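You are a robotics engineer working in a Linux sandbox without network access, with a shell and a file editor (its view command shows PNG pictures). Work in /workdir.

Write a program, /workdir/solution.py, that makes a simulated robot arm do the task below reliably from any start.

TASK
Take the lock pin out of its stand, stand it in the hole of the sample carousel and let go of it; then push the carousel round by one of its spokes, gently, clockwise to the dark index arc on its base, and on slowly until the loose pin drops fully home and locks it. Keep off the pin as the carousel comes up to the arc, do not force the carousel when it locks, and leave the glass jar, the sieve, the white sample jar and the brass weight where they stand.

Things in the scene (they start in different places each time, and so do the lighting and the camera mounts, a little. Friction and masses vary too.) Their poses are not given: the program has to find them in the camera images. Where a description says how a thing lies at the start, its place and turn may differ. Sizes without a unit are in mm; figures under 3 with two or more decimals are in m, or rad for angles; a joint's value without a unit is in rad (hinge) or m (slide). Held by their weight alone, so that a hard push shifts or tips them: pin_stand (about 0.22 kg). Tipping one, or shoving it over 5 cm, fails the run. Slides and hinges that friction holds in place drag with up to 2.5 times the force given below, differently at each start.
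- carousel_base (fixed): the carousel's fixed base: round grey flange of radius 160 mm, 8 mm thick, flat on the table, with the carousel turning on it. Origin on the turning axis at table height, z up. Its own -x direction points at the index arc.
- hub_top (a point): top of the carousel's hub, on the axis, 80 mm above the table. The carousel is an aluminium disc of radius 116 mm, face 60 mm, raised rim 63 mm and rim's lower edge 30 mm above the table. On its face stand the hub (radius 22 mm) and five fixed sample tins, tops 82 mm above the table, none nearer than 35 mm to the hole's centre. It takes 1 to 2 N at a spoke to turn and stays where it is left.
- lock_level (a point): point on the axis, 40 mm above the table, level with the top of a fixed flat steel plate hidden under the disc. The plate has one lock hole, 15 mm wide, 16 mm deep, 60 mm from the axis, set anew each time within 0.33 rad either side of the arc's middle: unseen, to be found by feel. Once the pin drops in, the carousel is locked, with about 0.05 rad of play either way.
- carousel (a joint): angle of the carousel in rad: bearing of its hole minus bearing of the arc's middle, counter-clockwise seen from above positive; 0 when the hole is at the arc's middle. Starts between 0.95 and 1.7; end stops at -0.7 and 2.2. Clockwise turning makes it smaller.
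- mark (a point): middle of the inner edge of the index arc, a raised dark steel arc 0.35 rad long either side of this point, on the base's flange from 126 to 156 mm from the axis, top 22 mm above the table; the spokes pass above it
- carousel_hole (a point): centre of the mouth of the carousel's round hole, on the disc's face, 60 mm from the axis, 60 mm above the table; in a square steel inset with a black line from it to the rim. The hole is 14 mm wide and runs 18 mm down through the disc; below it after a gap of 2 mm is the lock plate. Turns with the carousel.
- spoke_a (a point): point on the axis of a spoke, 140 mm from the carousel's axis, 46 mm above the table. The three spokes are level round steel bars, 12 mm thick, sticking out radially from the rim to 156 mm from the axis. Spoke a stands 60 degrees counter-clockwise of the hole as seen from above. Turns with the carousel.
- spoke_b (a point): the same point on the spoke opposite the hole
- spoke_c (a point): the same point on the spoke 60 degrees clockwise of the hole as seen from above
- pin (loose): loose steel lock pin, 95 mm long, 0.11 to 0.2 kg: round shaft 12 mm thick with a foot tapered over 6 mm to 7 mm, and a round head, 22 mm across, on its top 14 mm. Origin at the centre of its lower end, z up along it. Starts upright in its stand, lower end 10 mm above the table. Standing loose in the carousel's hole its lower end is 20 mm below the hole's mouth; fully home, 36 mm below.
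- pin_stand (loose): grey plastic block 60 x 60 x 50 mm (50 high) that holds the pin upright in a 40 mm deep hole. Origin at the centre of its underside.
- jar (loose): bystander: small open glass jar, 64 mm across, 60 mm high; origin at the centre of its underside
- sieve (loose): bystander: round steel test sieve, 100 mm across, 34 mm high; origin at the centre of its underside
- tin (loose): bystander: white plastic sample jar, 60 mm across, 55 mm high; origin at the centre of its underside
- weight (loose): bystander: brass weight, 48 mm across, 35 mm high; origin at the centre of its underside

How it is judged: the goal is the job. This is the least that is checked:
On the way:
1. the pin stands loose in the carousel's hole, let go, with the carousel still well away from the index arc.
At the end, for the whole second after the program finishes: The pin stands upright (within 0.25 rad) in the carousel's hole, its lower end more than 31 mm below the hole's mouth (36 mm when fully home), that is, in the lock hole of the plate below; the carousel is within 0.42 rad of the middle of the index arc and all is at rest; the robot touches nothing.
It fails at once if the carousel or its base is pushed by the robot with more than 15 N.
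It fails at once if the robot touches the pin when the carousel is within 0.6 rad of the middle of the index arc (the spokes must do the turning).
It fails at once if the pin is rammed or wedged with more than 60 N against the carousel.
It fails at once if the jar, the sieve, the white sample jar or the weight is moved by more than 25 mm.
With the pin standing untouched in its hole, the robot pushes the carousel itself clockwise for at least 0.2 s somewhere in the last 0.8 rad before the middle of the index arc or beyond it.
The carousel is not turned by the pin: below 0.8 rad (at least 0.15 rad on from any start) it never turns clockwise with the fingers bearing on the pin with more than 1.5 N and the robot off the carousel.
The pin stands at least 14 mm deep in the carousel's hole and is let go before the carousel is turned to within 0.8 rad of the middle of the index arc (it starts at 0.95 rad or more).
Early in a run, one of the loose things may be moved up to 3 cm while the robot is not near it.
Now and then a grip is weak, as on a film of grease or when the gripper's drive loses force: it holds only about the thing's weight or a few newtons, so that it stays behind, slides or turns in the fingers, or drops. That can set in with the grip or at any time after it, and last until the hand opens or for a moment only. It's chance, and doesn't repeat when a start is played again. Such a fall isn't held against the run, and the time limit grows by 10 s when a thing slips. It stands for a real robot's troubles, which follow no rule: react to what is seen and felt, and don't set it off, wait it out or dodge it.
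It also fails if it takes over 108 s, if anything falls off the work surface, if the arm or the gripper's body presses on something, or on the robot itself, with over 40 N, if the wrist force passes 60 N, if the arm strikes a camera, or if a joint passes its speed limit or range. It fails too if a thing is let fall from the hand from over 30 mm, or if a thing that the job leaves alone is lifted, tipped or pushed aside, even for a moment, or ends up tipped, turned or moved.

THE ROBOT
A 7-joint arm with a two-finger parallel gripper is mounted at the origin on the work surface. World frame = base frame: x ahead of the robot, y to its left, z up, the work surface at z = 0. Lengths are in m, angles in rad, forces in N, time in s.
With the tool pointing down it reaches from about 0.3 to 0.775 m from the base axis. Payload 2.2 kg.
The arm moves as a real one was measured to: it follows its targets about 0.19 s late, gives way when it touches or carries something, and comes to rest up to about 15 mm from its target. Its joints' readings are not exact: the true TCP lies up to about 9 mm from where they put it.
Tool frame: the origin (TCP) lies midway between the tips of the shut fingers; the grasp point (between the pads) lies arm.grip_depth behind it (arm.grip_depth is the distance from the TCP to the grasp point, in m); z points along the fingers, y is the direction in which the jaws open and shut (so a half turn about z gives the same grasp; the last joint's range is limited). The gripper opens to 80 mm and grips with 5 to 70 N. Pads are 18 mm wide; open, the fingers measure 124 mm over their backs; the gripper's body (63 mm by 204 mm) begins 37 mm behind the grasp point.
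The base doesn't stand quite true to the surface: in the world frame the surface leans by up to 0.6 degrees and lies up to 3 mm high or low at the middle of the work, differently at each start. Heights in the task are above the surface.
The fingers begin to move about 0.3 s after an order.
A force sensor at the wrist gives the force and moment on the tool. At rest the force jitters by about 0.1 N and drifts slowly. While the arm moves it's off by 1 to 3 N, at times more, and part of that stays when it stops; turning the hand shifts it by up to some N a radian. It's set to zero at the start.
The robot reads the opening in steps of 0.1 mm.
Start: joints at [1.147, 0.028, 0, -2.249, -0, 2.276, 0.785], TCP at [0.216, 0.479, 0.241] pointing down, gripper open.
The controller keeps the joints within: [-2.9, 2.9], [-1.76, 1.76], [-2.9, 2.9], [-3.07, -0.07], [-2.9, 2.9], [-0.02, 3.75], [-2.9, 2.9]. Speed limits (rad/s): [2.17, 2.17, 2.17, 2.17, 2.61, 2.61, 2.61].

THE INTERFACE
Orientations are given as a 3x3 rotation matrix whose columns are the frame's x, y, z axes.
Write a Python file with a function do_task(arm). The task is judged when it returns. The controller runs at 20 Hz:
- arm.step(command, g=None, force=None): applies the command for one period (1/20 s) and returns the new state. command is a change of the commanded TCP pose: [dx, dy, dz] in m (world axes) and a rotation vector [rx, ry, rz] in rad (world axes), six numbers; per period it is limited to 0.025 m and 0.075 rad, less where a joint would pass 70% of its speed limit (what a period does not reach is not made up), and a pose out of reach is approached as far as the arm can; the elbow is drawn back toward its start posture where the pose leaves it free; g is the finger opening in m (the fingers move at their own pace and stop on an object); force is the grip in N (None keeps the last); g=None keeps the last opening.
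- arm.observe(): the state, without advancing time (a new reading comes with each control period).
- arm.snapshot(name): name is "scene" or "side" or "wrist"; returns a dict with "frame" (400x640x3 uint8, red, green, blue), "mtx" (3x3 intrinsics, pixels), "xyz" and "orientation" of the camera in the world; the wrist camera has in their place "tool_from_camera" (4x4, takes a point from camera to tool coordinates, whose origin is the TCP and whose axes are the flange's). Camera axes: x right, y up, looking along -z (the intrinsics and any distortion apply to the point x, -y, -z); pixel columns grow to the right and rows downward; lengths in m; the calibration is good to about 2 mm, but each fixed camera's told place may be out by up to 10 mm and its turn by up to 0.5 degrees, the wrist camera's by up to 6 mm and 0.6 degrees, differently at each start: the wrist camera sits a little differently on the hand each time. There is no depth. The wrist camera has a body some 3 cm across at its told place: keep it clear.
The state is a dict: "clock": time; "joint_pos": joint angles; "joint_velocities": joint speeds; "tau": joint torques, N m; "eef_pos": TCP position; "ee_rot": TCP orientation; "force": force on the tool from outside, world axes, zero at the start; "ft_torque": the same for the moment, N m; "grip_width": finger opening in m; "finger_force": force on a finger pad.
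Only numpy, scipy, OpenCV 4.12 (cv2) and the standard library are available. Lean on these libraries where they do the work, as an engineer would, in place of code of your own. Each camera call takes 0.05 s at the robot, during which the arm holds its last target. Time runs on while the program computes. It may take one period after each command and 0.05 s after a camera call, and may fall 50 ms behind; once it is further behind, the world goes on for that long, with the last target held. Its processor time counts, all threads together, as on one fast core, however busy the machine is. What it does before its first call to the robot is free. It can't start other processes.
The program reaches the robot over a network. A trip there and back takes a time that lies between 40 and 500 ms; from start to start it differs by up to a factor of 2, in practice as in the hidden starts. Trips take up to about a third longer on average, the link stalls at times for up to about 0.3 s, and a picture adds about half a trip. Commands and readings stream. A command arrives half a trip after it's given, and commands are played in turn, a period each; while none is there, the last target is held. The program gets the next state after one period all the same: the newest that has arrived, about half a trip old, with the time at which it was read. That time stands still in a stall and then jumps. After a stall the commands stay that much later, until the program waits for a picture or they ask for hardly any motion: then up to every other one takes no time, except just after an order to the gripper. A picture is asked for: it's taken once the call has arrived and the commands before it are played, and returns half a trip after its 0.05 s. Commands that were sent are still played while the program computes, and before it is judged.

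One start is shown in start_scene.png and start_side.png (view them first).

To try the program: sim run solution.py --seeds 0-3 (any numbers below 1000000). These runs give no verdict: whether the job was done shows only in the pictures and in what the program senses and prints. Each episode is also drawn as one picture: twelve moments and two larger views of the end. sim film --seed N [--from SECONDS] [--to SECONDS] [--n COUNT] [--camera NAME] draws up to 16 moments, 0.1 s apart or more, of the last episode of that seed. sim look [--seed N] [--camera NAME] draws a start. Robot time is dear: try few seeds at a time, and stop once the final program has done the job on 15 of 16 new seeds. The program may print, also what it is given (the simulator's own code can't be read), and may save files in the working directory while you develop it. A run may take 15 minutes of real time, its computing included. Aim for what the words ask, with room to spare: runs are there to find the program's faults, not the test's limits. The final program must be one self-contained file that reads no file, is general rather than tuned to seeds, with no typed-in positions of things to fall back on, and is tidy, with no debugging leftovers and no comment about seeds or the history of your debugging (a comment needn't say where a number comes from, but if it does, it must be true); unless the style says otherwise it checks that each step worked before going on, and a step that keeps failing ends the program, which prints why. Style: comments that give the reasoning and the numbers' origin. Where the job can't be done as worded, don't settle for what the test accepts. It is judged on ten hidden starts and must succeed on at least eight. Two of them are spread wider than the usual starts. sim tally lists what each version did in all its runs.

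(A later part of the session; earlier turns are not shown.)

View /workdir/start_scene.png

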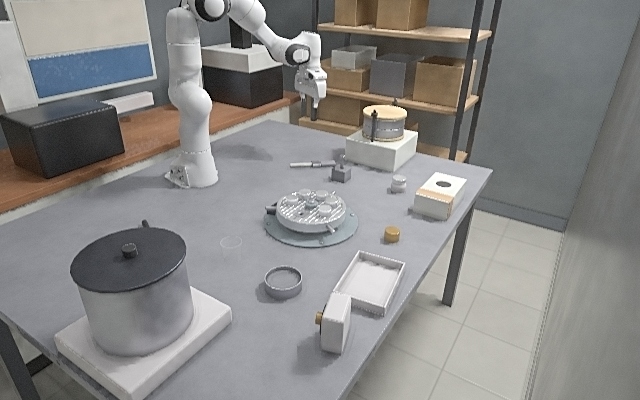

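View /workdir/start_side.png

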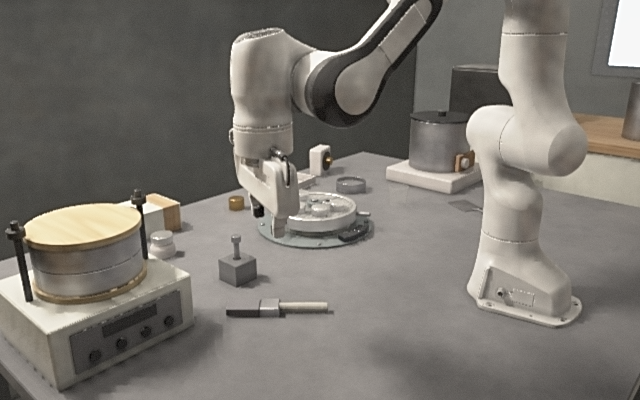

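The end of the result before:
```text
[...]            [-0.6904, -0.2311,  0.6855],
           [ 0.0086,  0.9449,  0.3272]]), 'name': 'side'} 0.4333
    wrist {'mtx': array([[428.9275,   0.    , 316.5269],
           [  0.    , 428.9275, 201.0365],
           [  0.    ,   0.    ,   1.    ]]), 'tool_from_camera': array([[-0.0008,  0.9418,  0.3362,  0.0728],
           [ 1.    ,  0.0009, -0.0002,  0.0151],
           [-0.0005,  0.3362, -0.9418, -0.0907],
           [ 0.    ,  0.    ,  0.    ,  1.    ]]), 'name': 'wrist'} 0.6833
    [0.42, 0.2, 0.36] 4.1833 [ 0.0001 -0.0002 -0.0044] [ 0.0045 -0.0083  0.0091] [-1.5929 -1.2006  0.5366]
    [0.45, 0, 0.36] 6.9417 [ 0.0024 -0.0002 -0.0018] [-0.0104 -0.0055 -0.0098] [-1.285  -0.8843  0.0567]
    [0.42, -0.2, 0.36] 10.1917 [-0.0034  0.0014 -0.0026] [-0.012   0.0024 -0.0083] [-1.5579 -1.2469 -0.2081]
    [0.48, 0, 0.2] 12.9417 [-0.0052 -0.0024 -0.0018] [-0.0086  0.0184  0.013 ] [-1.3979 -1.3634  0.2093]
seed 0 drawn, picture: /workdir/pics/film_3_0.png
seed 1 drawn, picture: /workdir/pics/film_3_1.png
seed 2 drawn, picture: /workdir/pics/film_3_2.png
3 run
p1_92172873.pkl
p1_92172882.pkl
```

```bash
cd /workdir; cat > v1.py <<'E'
import pickle,glob,cv2,numpy as np
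for i,f in enumerate(sorted(glob.glob('d/p1_*'))):
    out,log=pickle.load(open(f,'rb'))
    im=[o['frame'][...,::-1] for o in out[3:] if o['name']=='wrist']+[out[6]['frame'][...,::-1]]
    cv2.imwrite(f'v{i}.png',np.vstack([np.hstack(im[j:j+2]) for j in (0,2,4)]))
E
python3 v1.py
```

View /workdir/v0.png

View /workdir/v1.png

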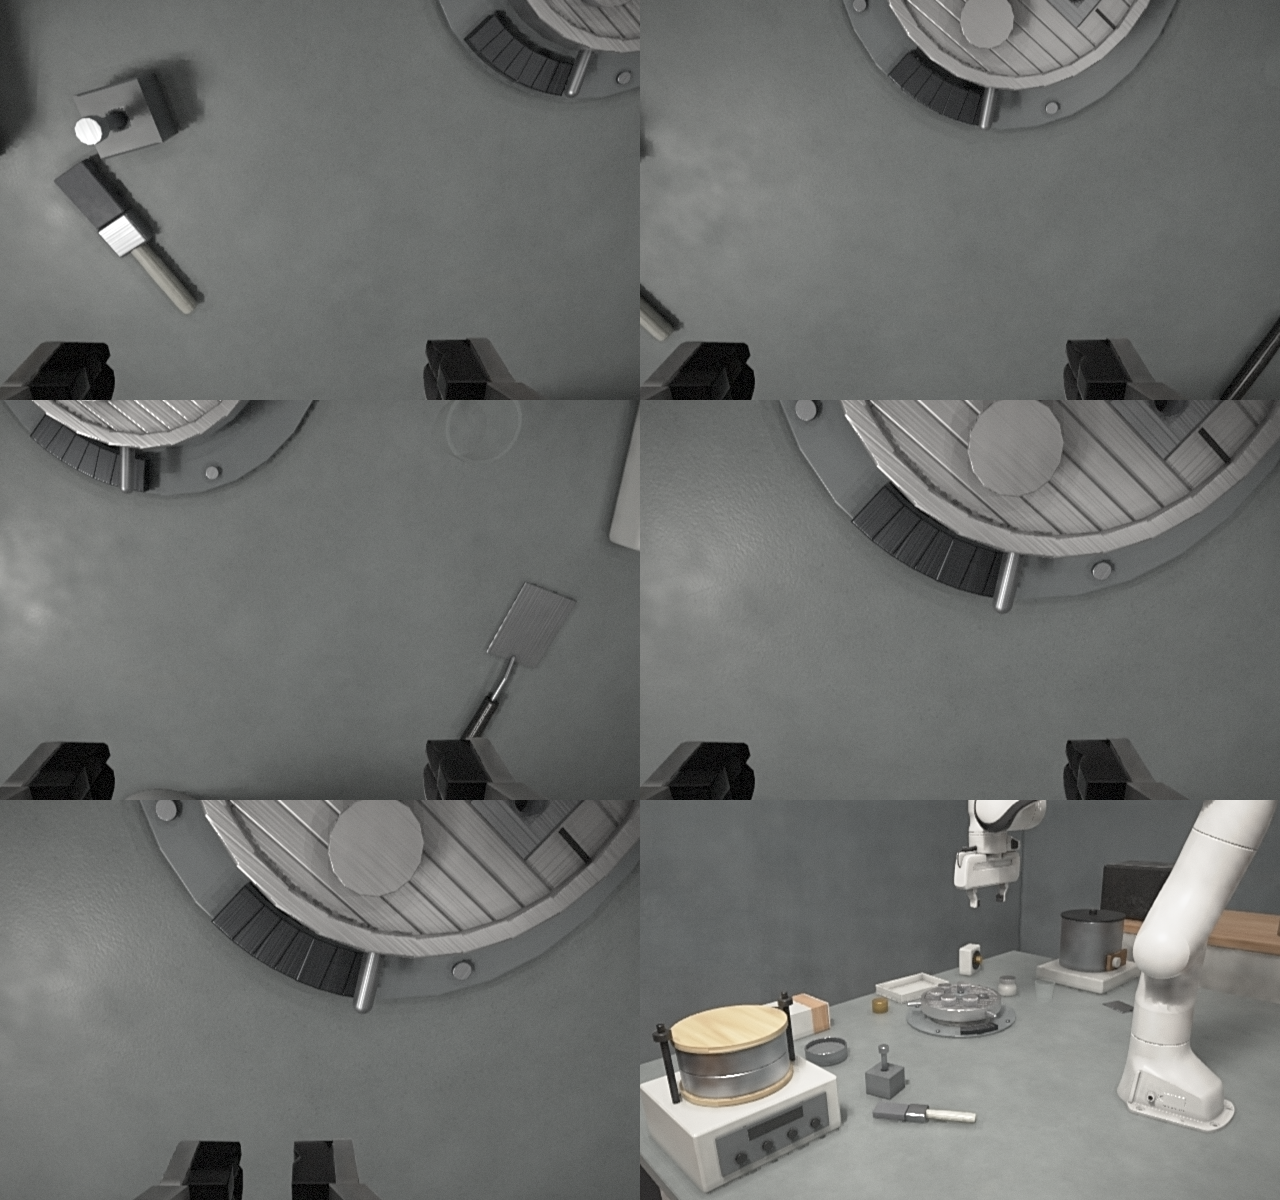

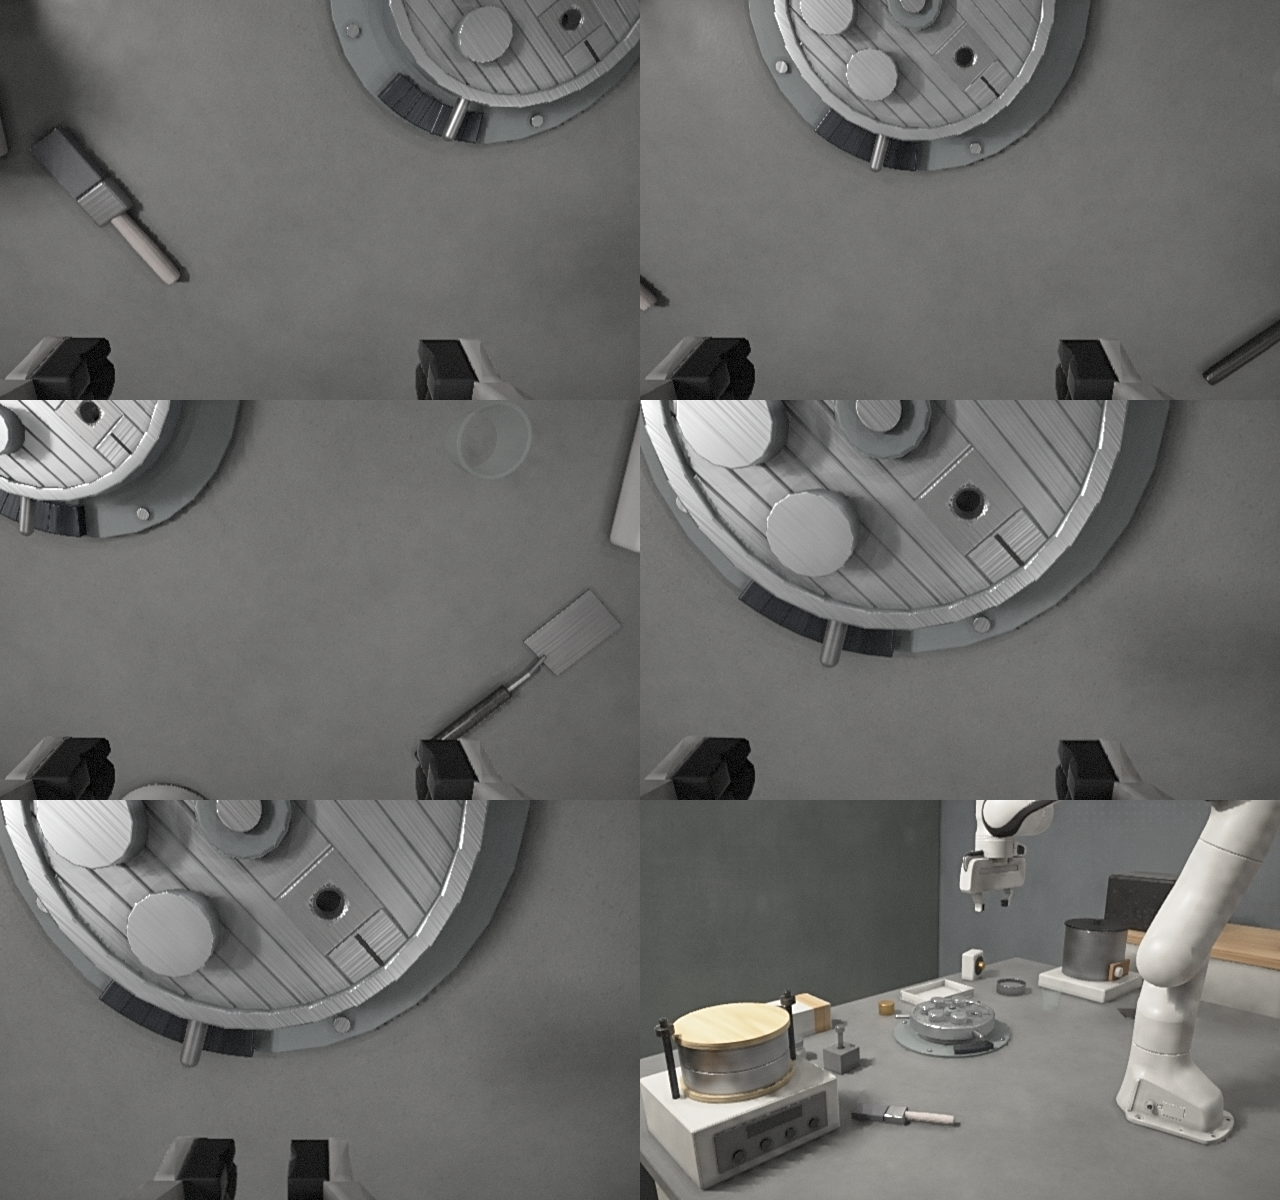

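```bash
cd /workdir; cat > plib.py <<'E'
import numpy as np, cv2, pickle, time
from scipy.spatial.transform import Rotation as Rot
np.set_printoptions(precision=4,suppress=True,linewidth=150)
class B:
    def __init__(s,arm):
        s.arm=arm; st=arm.observe(); s.p=np.array(st['eef_pos']); s.R=np.array(st['ee_rot']); s.out=[]; s.log=[]
    def snap(s,n):
        d=s.arm.snapshot(n); d['state']=s.arm.observe(); d['name']=n; s.out.append(d); return d
    def step(s,dp=np.zeros(3),dr=np.zeros(3),**k):
        st=s.arm.step(np.r_[dp,dr],**k); s.p=s.p+dp; s.R=Rot.from_rotvec(dr).as_matrix()@s.R; s.log.append((s.p.copy(),s.R.copy(),st)); return st
    def go(s,p,yaw,T,wait=.8,pitch=0,lin=False):
        R=Rot.from_euler('yz',[-pitch,yaw]).as_matrix()@np.diag([1,-1,-1.])
        dp=np.array(p)-s.p; dr=Rot.from_matrix(R@s.R.T).as_rotvec(); n=int(T*20)
        u=np.linspace(0,1,n+1); u=np.diff(u if lin else u*u*(3-2*u))
        for k in list(u)+[0]*int(wait*20): st=s.step(dp*k,dr*k)
        return st
    def save(s,pre):
        tag='%05d'%(abs(s.out[0]['xyz'][0])*1e7%1e5); print(tag)
        pickle.dump((s.out,s.log),open(f'd/{pre}_{tag}.pkl','wb'))
E
cat plib.py > probe2.py; cat >> probe2.py <<'E'
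def do_task(arm):
    b=B(arm); b.snap('scene'); b.snap('wrist')
    b.go([.46,.22,.42],0,2.2,pitch=.34); b.snap('wrist')
    b.go([.46,0,.42],0,1.2,pitch=.34); b.snap('wrist'); b.snap('side'); b.snap('scene')
    b.go([.46,-.22,.42],0,1.2,pitch=.34); b.snap('wrist')
    b.save('p2')
E
cat plib.py > probe3.py; cat >> probe3.py <<'E'
def do_task(arm):
    b=B(arm); b.snap('scene')
    c=np.array([.55,-.05,.2]); b.go(c,0,3,1.5)
    for ax in range(3):
        for d in (.002,.002,.002,.002,-.002,-.002,-.002,-.002):
            p=b.p.copy(); p[ax]+=d; st=b.go(p,0,.2,.7); print(ax,d,(st['eef_pos']-c)*1e3,Rot.from_matrix(st['ee_rot']@b.R.T).as_rotvec(),st['force'])
    for ax in range(3):
        for d in (-.03,.03):
            p=b.p.copy(); p[ax]+=d; st=b.go(p,0,3,.7,lin=True)
    b.save('p3')
E
sim run probe2.py --seeds 0-7; sim run probe3.py --seeds 0
```

```text
seed 0: ran (9.89 s)
  peaks (forces smoothed over 0.04 s; joint_speed as a share of its limit): {'wrist_N': 1.18, 'joint_speed': 0.25}
  printed:
    54454
seed 1: ran (10.42 s)
  peaks (forces smoothed over 0.04 s; joint_speed as a share of its limit): {'wrist_N': 1.19, 'joint_speed': 0.25}
  printed:
    73205
seed 2: ran (10.07 s)
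  peaks (forces smoothed over 0.04 s; joint_speed as a share of its limit): {'wrist_N': 1.14, 'joint_speed': 0.25}
  printed:
    52620
seed 3: ran (10.4 s)
  peaks (forces smoothed over 0.04 s; joint_speed as a share of its limit): {'wrist_N': 1.63, 'joint_speed': 0.24}
  printed:
    75451
seed 4: ran (10.31 s)
  peaks (forces smoothed over 0.04 s; joint_speed as a share of its limit): {'wrist_N': 1.52, 'joint_speed': 0.25}
  printed:
    22567
seed 5: ran (10.38 s)
  peaks (forces smoothed over 0.04 s; joint_speed as a share of its limit): {'wrist_N': 1.18, 'joint_speed': 0.25}
  printed:
    95316
seed 6: ran (10.22 s)
  peaks (forces smoothed over 0.04 s; joint_speed as a share of its limit): {'wrist_N': 1.2, 'joint_speed': 0.25}
  printed:
    36459
seed 7: ran (9.88 s)
  peaks (forces smoothed over 0.04 s; joint_speed as a share of its limit): {'wrist_N': 1.19, 'joint_speed': 0.24}
  printed:
    60453
seed 0 drawn, picture: /workdir/pics/film_11_0.png
seed 1 drawn, picture: /workdir/pics/film_11_1.png
seed 2 drawn, picture: /workdir/pics/film_11_2.png
seed 3 drawn, picture: /workdir/pics/film_11_3.png
seed 4 drawn, picture: /workdir/pics/film_11_4.png
seed 5 drawn, picture: /workdir/pics/film_11_5.png
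seed 6 drawn, picture: /workdir/pics/film_11_6.png
seed 7 drawn, picture: /workdir/pics/film_11_7.png
8 run
seed 0: ran (49.92 s)
  peaks (forces smoothed over 0.04 s; joint_speed as a share of its limit): {'wrist_N': 0.67, 'joint_speed': 0.21}
  printed:
    0 0.002 [-0.1231  1.7507 -2.4634] [ 0.0085 -0.012   0.0042] [ 4.9193 -4.9887  0.0913]
    0 0.002 [ 1.4123  1.7698 -1.5763] [ 0.0088 -0.0143  0.006 ] [ 5.047  -4.7163 -0.2231]
    0 0.002 [ 3.4345  1.7525 -1.6414] [ 0.0086 -0.0143  0.006 ] [ 4.8636 -4.4765 -0.1478]
    0 0.002 [ 5.4048  1.7336 -1.6171] [ 0.0085 -0.0142  0.006 ] [ 5.3517 -4.553   0.0467]
    0 -0.002 [ 5.2618  1.5299 -1.7434] [ 0.0084 -0.0134  0.006 ] [ 5.1561 -4.6173  0.0531]
    0 -0.002 [ 5.0981  1.3578 -1.8625] [ 0.0083 -0.0127  0.0059] [ 5.2154 -4.7585  0.1396]
    0 -0.002 [ 4.9333  1.1591 -1.9492] [ 0.0084 -0.012   0.0058] [ 5.1568 -4.7933  0.0682]
    0 -0.002 [ 4.3054  1.0172 -2.5448] [ 0.0085 -0.0104  0.0058] [ 5.1257 -4.5923  0.1332]
    1 0.002 [ 4.4055  3.0452 -2.6257] [ 0.0086 -0.0102  0.0058] [ 5.0905 -4.5891  0.0962]
    1 0.002 [ 4.4705  5.0565 -2.7305] [ 0.0088 -0.01    0.0058] [ 4.8357 -4.918   0.0894]
    1 0.002 [ 4.5317  6.9612 -2.8315] [ 0.009  -0.0097  0.0057] [ 4.7903 -4.8251  0.2218]
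    1 0.002 [ 4.5619  8.774  -2.932 ] [ 0.0092 -0.0094  0.0056] [ 4.787  -4.8861  0.2657]
    1 -0.002 [ 4.4673  7.4637 -2.9343] [ 0.0089 -0.0094  0.0036] [ 4.7817 -4.6346  0.1779]
    1 -0.002 [ 4.3227  5.602  -2.9237] [ 0.0085 -0.0094  0.0007] [ 5.1436 -4.8606  0.0538]
    1 -0.002 [ 4.1649  3.7825 -2.9418] [ 0.008  -0.0094 -0.002 ] [ 5.0075 -4.4395  0.019 ]
    1 -0.002 [ 4.0059  1.9008 -2.9316] [ 0.0076 -0.0093 -0.0049] [ 4.9397 -4.6374 -0.1748]
    2 0.002 [ 4.0032  1.8927 -2.9379] [ 0.0075 -0.0093 -0.0048] [ 5.0924 -4.6656 -0.0622]
    2 0.002 [ 3.921   1.9016 -2.9697] [ 0.0074 -0.009  -0.0046] [ 5.1082 -4.5931 -0.2046]
    2 0.002 [ 3.5945  1.8811 -1.3087] [ 0.0074 -0.0089 -0.0046] [ 5.1494 -4.372  -0.191 ]
    2 0.002 [3.2564 1.8643 0.6257] [ 0.0075 -0.0089 -0.0047] [ 5.1668 -4.4532 -0.1101]
    2 -0.002 [3.2543 1.8103 0.6388] [ 0.0074 -0.0089 -0.0047] [ 5.2075 -4.4721 -0.0878]
    2 -0.002 [3.2497 1.7616 0.6312] [ 0.0074 -0.0089 -0.0047] [ 5.2071 -4.5688 -0.2032]
    2 -0.002 [3.246  1.7128 0.6257] [ 0.0074 -0.0089 -0.0048] [ 5.2429 -4.481  -0.2522]
    2 -0.002 [ 2.207   1.7933 -0.3828] [ 0.0075 -0.0065 -0.0048] [ 5.121  -4.7344  0.2448]
    54454
seed 0 drawn, picture: /workdir/pics/film_12_0.png
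1 run
```

```bash
cd /workdir; cat > v2.py <<'E'
import pickle,glob,cv2,numpy as np
np.set_printoptions(precision=2,suppress=True,linewidth=150)
tags='54454 73205 52620 75451 22567 95316 36459 60453'.split()
rows=[]
for t in tags:
    out,log=pickle.load(open(f'd/p2_{t}.pkl','rb'))
    rows.append(np.hstack([out[i]['frame'][...,::-1] for i in (2,3,6)]))
cv2.imwrite('v0.png',np.vstack(rows[:4]));cv2.imwrite('v1.png',np.vstack(rows[4:]))
out,log=pickle.load(open(f'd/p3_54454.pkl','rb'))
c=np.array([.55,-.05,.2])
for p,R,s in log[-6*74::4]: print('%.2f'%s['clock'],(p-c)*1e3,(s['eef_pos']-p)*1e3,s['force'],s['ft_torque'])
E
python3 v2.py
```

View /workdir/v0.png

View /workdir/v1.png

```text
26.31 [-0.5  0.   0. ] [ 2.71  1.79 -0.38] [ 5.16 -4.75  0.18] [-0.17 -0.2  -0.05]
26.51 [-2.5  0.   0. ] [ 4.7   1.79 -0.39] [ 5.16 -4.68  0.28] [-0.17 -0.18 -0.06]
26.72 [-4.5  0.   0. ] [ 5.98  1.75 -1.09] [ 4.96 -4.84  0.07] [-0.18 -0.2  -0.06]
26.91 [-6.5  0.   0. ] [ 6.74  1.69 -2.28] [ 5.   -4.81 -0.11] [-0.18 -0.18 -0.06]
26.92 [-8.5  0.   0. ] [ 8.69  1.69 -2.33] [ 5.01 -4.92 -0.14] [-0.18 -0.19 -0.06]
27.31 [-10.5   0.    0. ] [ 8.63  1.59 -4.3 ] [ 5.42 -4.74 -0.35] [-0.18 -0.19 -0.07]
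27.52 [-12.5   0.    0. ] [ 9.8   1.58 -5.07] [ 5.48 -4.45  0.17] [-0.17 -0.22 -0.07]
27.71 [-14.5   0.    0. ] [10.32  1.53 -5.81] [ 4.98 -4.63 -0.  ] [-0.16 -0.21 -0.05]
27.92 [-16.5   0.    0. ] [10.22  1.57 -5.73] [ 5.09 -4.87 -0.12] [-0.18 -0.21 -0.05]
28.12 [-18.5   0.    0. ] [ 9.99  1.61 -5.46] [ 4.89 -4.7   0.03] [-0.18 -0.22 -0.06]
28.31 [-20.5   0.    0. ] [ 9.84  1.64 -5.33] [ 4.94 -4.73 -0.14] [-0.18 -0.2  -0.06]
28.52 [-22.5   0.    0. ] [ 9.53  1.69 -5.25] [ 5.12 -5.18 -0.13] [-0.17 -0.22 -0.07]
28.71 [-24.5   0.    0. ] [ 9.42  1.73 -5.16] [ 5.49 -4.45 -0.2 ] [-0.17 -0.23 -0.07]
28.92 [-26.5   0.    0. ] [ 9.13  1.77 -5.05] [ 5.15 -4.71 -0.16] [-0.15 -0.24 -0.06]
29.11 [-28.5   0.    0. ] [ 9.02  1.8  -4.95] [ 5.15 -4.93  0.05] [-0.18 -0.22 -0.04]
29.31 [-30.   0.   0.] [ 8.33  1.84 -4.85] [ 4.93 -5.01 -0.03] [-0.18 -0.23 -0.06]
29.52 [-30.   0.   0.] [ 6.03  1.89 -4.75] [ 4.93 -4.53 -0.27] [-0.19 -0.22 -0.05]
29.71 [-30.   0.   0.] [ 4.06  1.92 -4.63] [ 5.29 -4.8  -0.63] [-0.18 -0.23 -0.05]
29.91 [-30.   0.   0.] [ 3.31  1.95 -4.37] [ 5.17 -4.5  -0.44] [-0.17 -0.25 -0.06]
30.11 [-28.5   0.    0. ] [ 1.72  1.95 -4.37] [ 5.15 -4.72 -0.32] [-0.18 -0.24 -0.05]
30.15 [-26.5   0.    0. ] [-0.28  1.94 -4.38] [ 5.09 -4.69 -0.21] [-0.17 -0.22 -0.05]
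30.51 [-24.5   0.    0. ] [-2.28  1.95 -4.37] [ 5.13 -4.62 -0.33] [-0.16 -0.23 -0.05]
30.72 [-22.5   0.    0. ] [-4.27  1.97 -4.36] [ 5.15 -4.53 -0.26] [-0.19 -0.23 -0.06]
30.92 [-20.5   0.    0. ] [-6.25  1.98 -4.36] [ 5.19 -4.68 -0.18] [-0.18 -0.23 -0.06]
31.12 [-18.5   0.    0. ] [-7.97  2.07 -4.16] [ 5.13 -4.81 -0.33] [-0.2  -0.23 -0.06]
31.32 [-16.5   0.    0. ] [-8.82  2.13 -3.1 ] [ 5.53 -4.76 -0.38] [-0.18 -0.23 -0.07]
31.51 [-14.5   0.    0. ] [-9.54  2.15 -1.93] [ 4.97 -4.68 -0.  ] [-0.19 -0.21 -0.08]
31.71 [-12.5   0.    0. ] [-10.24   2.18  -0.71] [ 4.9  -4.71 -0.13] [-0.19 -0.22 -0.06]
31.91 [-10.5   0.    0. ] [-10.79   2.18   0.23] [ 5.32 -4.98 -0.18] [-0.18 -0.22 -0.07]
32.11 [-8.5  0.   0. ] [-10.86   2.15   0.27] [ 5.15 -4.69 -0.01] [-0.17 -0.2  -0.05]
32.31 [-6.5  0.   0. ] [-10.69   2.07   0.02] [ 5.37 -4.88 -0.3 ] [-0.18 -0.19 -0.05]
32.52 [-4.5  0.   0. ] [-10.37   2.    -0.11] [ 4.89 -4.75 -0.23] [-0.18 -0.19 -0.07]
32.71 [-2.5  0.   0. ] [-10.28   1.93  -0.21] [ 5.04 -4.93  0.22] [-0.18 -0.19 -0.05]
32.92 [-0.5  0.   0. ] [-10.     1.85  -0.28] [ 4.61 -4.9   0.22] [-0.18 -0.18 -0.06]
33.12 [0. 0. 0.] [-8.3   1.77 -0.35] [ 5.   -4.5   0.37] [-0.19 -0.19 -0.05]
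33.31 [0. 0. 0.] [-6.21  1.69 -0.46] [ 5.26 -4.52  0.08] [-0.18 -0.19 -0.06]
33.51 [0. 0. 0.] [-4.72  1.61 -0.7 ] [ 5.05 -4.53  0.12] [-0.17 -0.21 -0.06]
33.71 [ 0.  -0.5  0. ] [-4.46  2.1  -0.84] [ 5.07 -4.66 -0.02] [-0.18 -0.19 -0.07]
33.91 [ 0.  -2.5  0. ] [-4.43  4.09 -0.79] [ 5.14 -4.73 -0.02] [-0.18 -0.21 -0.07]
34.11 [ 0.  -4.5  0. ] [-4.37  5.91 -0.73] [ 5.01 -4.52  0.08] [-0.17 -0.19 -0.06]
34.31 [ 0.  -6.5  0. ] [-4.33  6.49 -0.66] [ 5.05 -4.68 -0.09] [-0.16 -0.18 -0.06]
34.51 [ 0.  -8.5  0. ] [-4.31  6.59 -0.69] [ 5.21 -4.89  0.31] [-0.17 -0.2  -0.05]
34.72 [  0.  -10.5   0. ] [-4.25  6.77 -0.72] [ 5.23 -4.67  0.53] [-0.17 -0.21 -0.06]
34.92 [  0.  -12.5   0. ] [-4.18  7.04 -0.72] [ 5.17 -4.65  0.04] [-0.19 -0.19 -0.08]
35.11 [  0.  -14.5   0. ] [-4.12  7.26 -0.71] [ 5.58 -4.79 -0.16] [-0.16 -0.2  -0.07]
35.31 [  0.  -16.5   0. ] [-4.08  7.35 -0.73] [ 4.7  -4.77  0.24] [-0.19 -0.19 -0.06]
35.51 [  0.  -18.5   0. ] [-4.03  7.5  -0.74] [ 5.08 -5.14  0.09] [-0.19 -0.18 -0.07]
35.72 [  0.  -20.5   0. ] [-3.97  7.54 -0.73] [ 4.95 -4.8  -0.04] [-0.18 -0.21 -0.06]
35.92 [  0.  -22.5   0. ] [-3.93  7.63 -0.76] [ 4.73 -5.02  0.36] [-0.19 -0.18 -0.04]
36.12 [  0.  -24.5   0. ] [-3.87  7.75 -0.75] [ 5.05 -4.97  0.44] [-0.17 -0.19 -0.07]
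36.32 [  0.  -26.5   0. ] [-3.82  7.82 -0.78] [ 5.28 -4.79 -0.  ] [-0.18 -0.18 -0.07]
36.52 [  0.  -28.5   0. ] [-3.77  7.91 -0.79] [ 5.31 -4.78 -0.18] [-0.16 -0.19 -0.06]
36.71 [  0. -30.   0.] [-3.7   7.57 -0.77] [ 4.77 -4.7  -0.02] [-0.17 -0.18 -0.07]
36.91 [  0. -30.   0.] [-3.65  5.67 -0.81] [ 5.45 -4.74  0.01] [-0.18 -0.2  -0.07]
37.11 [  0. -30.   0.] [-3.62  4.73 -0.85] [ 5.17 -4.9  -0.04] [-0.19 -0.18 -0.07]
37.32 [  0. -30.   0.] [-3.6   4.73 -0.85] [ 5.22 -4.84  0.06] [-0.18 -0.2  -0.09]
37.52 [  0.  -28.5   0. ] [-3.59  3.23 -0.84] [ 5.23 -4.82  0.03] [-0.2  -0.19 -0.06]
37.72 [  0.  -26.5   0. ] [-3.61  1.21 -0.84] [ 5.22 -4.81  0.04] [-0.17 -0.2  -0.06]
37.91 [  0.  -24.5   0. ] [-3.6  -0.76 -0.85] [ 5.24 -4.92  0.05] [-0.18 -0.2  -0.06]
38.11 [  0.  -22.5   0. ] [-3.55 -2.43 -0.85] [ 5.11 -5.02  0.2 ] [-0.18 -0.19 -0.06]
38.32 [  0.  -20.5   0. ] [-3.34 -2.83 -0.85] [ 5.63 -4.82  0.14] [-0.19 -0.2  -0.06]
38.52 [  0.  -18.5   0. ] [-3.12 -3.21 -0.84] [ 5.32 -4.96  0.14] [-0.18 -0.21 -0.06]
38.72 [  0.  -16.5   0. ] [-2.93 -3.69 -0.85] [ 5.28 -4.7  -0.08] [-0.18 -0.19 -0.07]
38.91 [  0.  -14.5   0. ] [-2.73 -4.23 -0.84] [ 5.39 -4.99 -0.1 ] [-0.17 -0.19 -0.07]
39.12 [  0.  -12.5   0. ] [-2.54 -4.58 -0.86] [ 4.98 -4.26 -0.05] [-0.16 -0.2  -0.06]
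39.31 [  0.  -10.5   0. ] [-2.33 -4.82 -0.85] [ 4.99 -4.69 -0.05] [-0.19 -0.17 -0.05]
39.51 [ 0.  -8.5  0. ] [-2.1  -4.93 -0.86] [ 4.87 -4.6  -0.09] [-0.19 -0.17 -0.06]
39.71 [ 0.  -6.5  0. ] [-1.87 -4.91 -0.84] [ 5.32 -4.66  0.11] [-0.16 -0.2  -0.06]
39.91 [ 0.  -4.5  0. ] [-1.66 -4.93 -0.85] [ 5.2  -4.6   0.46] [-0.17 -0.2  -0.06]
40.11 [ 0.  -2.5  0. ] [-1.43 -4.93 -0.84] [ 4.92 -4.81 -0.14] [-0.19 -0.18 -0.06]
40.32 [ 0.  -0.5  0. ] [-1.23 -4.87 -0.86] [ 5.   -4.7  -0.16] [-0.17 -0.2  -0.06]
40.52 [0. 0. 0.] [-1.03 -3.36 -0.86] [ 5.05 -4.67  0.31] [-0.19 -0.19 -0.06]
40.72 [0. 0. 0.] [-0.88 -1.79 -0.85] [ 5.04 -4.51  0.31] [-0.16 -0.17 -0.08]
40.91 [0. 0. 0.] [-0.86 -1.6  -0.85] [ 4.97 -4.34  0.17] [-0.17 -0.19 -0.05]
41.12 [ 0.   0.  -0.5] [-0.87 -1.61 -0.36] [ 4.92 -4.29  0.27] [-0.17 -0.17 -0.06]
41.31 [ 0.   0.  -2.5] [-0.85 -1.61  1.67] [ 5.05 -4.33  0.18] [-0.17 -0.19 -0.06]
41.52 [ 0.   0.  -4.5] [-0.95 -1.58  3.28] [ 4.92 -4.28  0.03] [-0.17 -0.18 -0.05]
41.71 [ 0.   0.  -6.5] [-1.32 -1.53  3.72] [ 5.06 -4.46 -0.16] [-0.16 -0.19 -0.06]
41.91 [ 0.   0.  -8.5] [-1.82 -1.43  3.7 ] [ 5.14 -4.78  0.1 ] [-0.18 -0.2  -0.07]
42.11 [  0.    0.  -10.5] [-2.27 -1.34  3.89] [ 5.12 -4.8  -0.04] [-0.18 -0.21 -0.07]
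42.31 [  0.    0.  -12.5] [-2.72 -1.24  4.13] [ 5.21 -5.04 -0.09] [-0.2  -0.22 -0.06]
42.51 [  0.    0.  -14.5] [-3.17 -1.16  4.35] [ 5.12 -5.03  0.02] [-0.19 -0.23 -0.05]
42.72 [  0.    0.  -16.5] [-3.57 -1.1   4.49] [ 5.33 -4.79 -0.02] [-0.17 -0.21 -0.06]
42.91 [  0.    0.  -18.5] [-3.41 -1.06  4.74] [ 5.24 -4.46 -0.24] [-0.17 -0.23 -0.04]
43.12 [  0.    0.  -20.5] [-3.12 -1.05  4.69] [ 5.03 -4.81  0.15] [-0.16 -0.24 -0.08]
43.31 [  0.    0.  -22.5] [-2.86 -1.05  4.81] [ 5.22 -4.95  0.21] [-0.18 -0.23 -0.05]
43.51 [  0.    0.  -24.5] [-2.58 -1.03  4.88] [ 4.96 -4.45 -0.03] [-0.16 -0.22 -0.06]
43.72 [  0.    0.  -26.5] [-2.29 -1.03  4.89] [ 4.63 -4.72 -0.08] [-0.18 -0.22 -0.04]
43.88 [  0.    0.  -28.5] [-2.1  -1.05  5.33] [ 5.14 -4.85 -0.05] [-0.19 -0.21 -0.07]
44.11 [  0.   0. -30.] [-1.92 -1.    4.52] [ 5.13 -5.13 -0.16] [-0.19 -0.21 -0.05]
44.31 [  0.   0. -30.] [-1.86 -1.01  3.04] [ 5.08 -4.66 -0.09] [-0.18 -0.2  -0.06]
44.52 [  0.   0. -30.] [-1.85 -0.96  1.76] [ 5.1  -4.66 -0.33] [-0.19 -0.2  -0.07]
44.71 [  0.   0. -30.] [-1.84 -0.96  1.6 ] [ 4.84 -4.81 -0.19] [-0.2  -0.21 -0.05]
44.91 [  0.    0.  -28.5] [-1.82 -0.92  0.11] [ 4.94 -4.77 -0.16] [-0.18 -0.21 -0.06]
45.11 [  0.    0.  -26.5] [-1.83 -0.92 -1.9 ] [ 4.83 -4.76 -0.22] [-0.19 -0.21 -0.06]
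45.31 [  0.    0.  -24.5] [-1.82 -0.89 -3.89] [ 4.8  -4.75 -0.27] [-0.18 -0.23 -0.05]
45.51 [  0.    0.  -22.5] [-1.82 -0.87 -5.9 ] [ 4.84 -4.85 -0.29] [-0.17 -0.21 -0.05]
45.72 [  0.    0.  -20.5] [-1.81 -0.82 -7.9 ] [ 5.   -4.71 -0.27] [-0.19 -0.22 -0.07]
45.91 [  0.    0.  -18.5] [-1.75 -0.82 -9.66] [ 5.03 -4.93 -0.32] [-0.18 -0.22 -0.07]
46.11 [  0.    0.  -16.5] [ -1.29  -0.83 -10.13] [ 4.88 -4.93 -0.15] [-0.19 -0.21 -0.06]
46.31 [  0.    0.  -14.5] [ -0.69  -0.87 -10.05] [ 5.01 -4.93 -0.39] [-0.18 -0.21 -0.07]
46.51 [  0.    0.  -12.5] [ -0.18  -0.91 -10.21] [ 4.81 -4.62 -0.52] [-0.18 -0.18 -0.07]
46.71 [  0.    0.  -10.5] [  0.33  -0.94 -10.44] [ 4.91 -4.64  0.03] [-0.19 -0.19 -0.06]
46.92 [ 0.   0.  -8.5] [  0.85  -0.95 -10.57] [ 5.23 -4.43  0.11] [-0.19 -0.2  -0.06]
47.11 [ 0.   0.  -6.5] [  1.32  -0.98 -10.84] [ 4.88 -4.59 -0.01] [-0.16 -0.19 -0.06]
47.32 [ 0.   0.  -4.5] [  1.82  -1.02 -10.98] [ 5.04 -4.46  0.22] [-0.16 -0.18 -0.05]
47.52 [ 0.   0.  -2.5] [  2.08  -1.02 -11.2 ] [ 5.07 -4.96 -0.17] [-0.19 -0.18 -0.07]
47.72 [ 0.   0.  -0.5] [  2.    -0.99 -11.25] [ 4.95 -4.7   0.03] [-0.17 -0.17 -0.05]
47.91 [0. 0. 0.] [ 1.99 -1.01 -9.77] [ 5.51 -4.51 -0.1 ] [-0.19 -0.18 -0.06]
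48.12 [0. 0. 0.] [ 2.   -0.99 -7.91] [ 5.07 -4.77 -0.14] [-0.18 -0.18 -0.07]
48.32 [0. 0. 0.] [ 1.95 -0.97 -7.54] [ 4.87 -4.98 -0.09] [-0.19 -0.18 -0.04]
```

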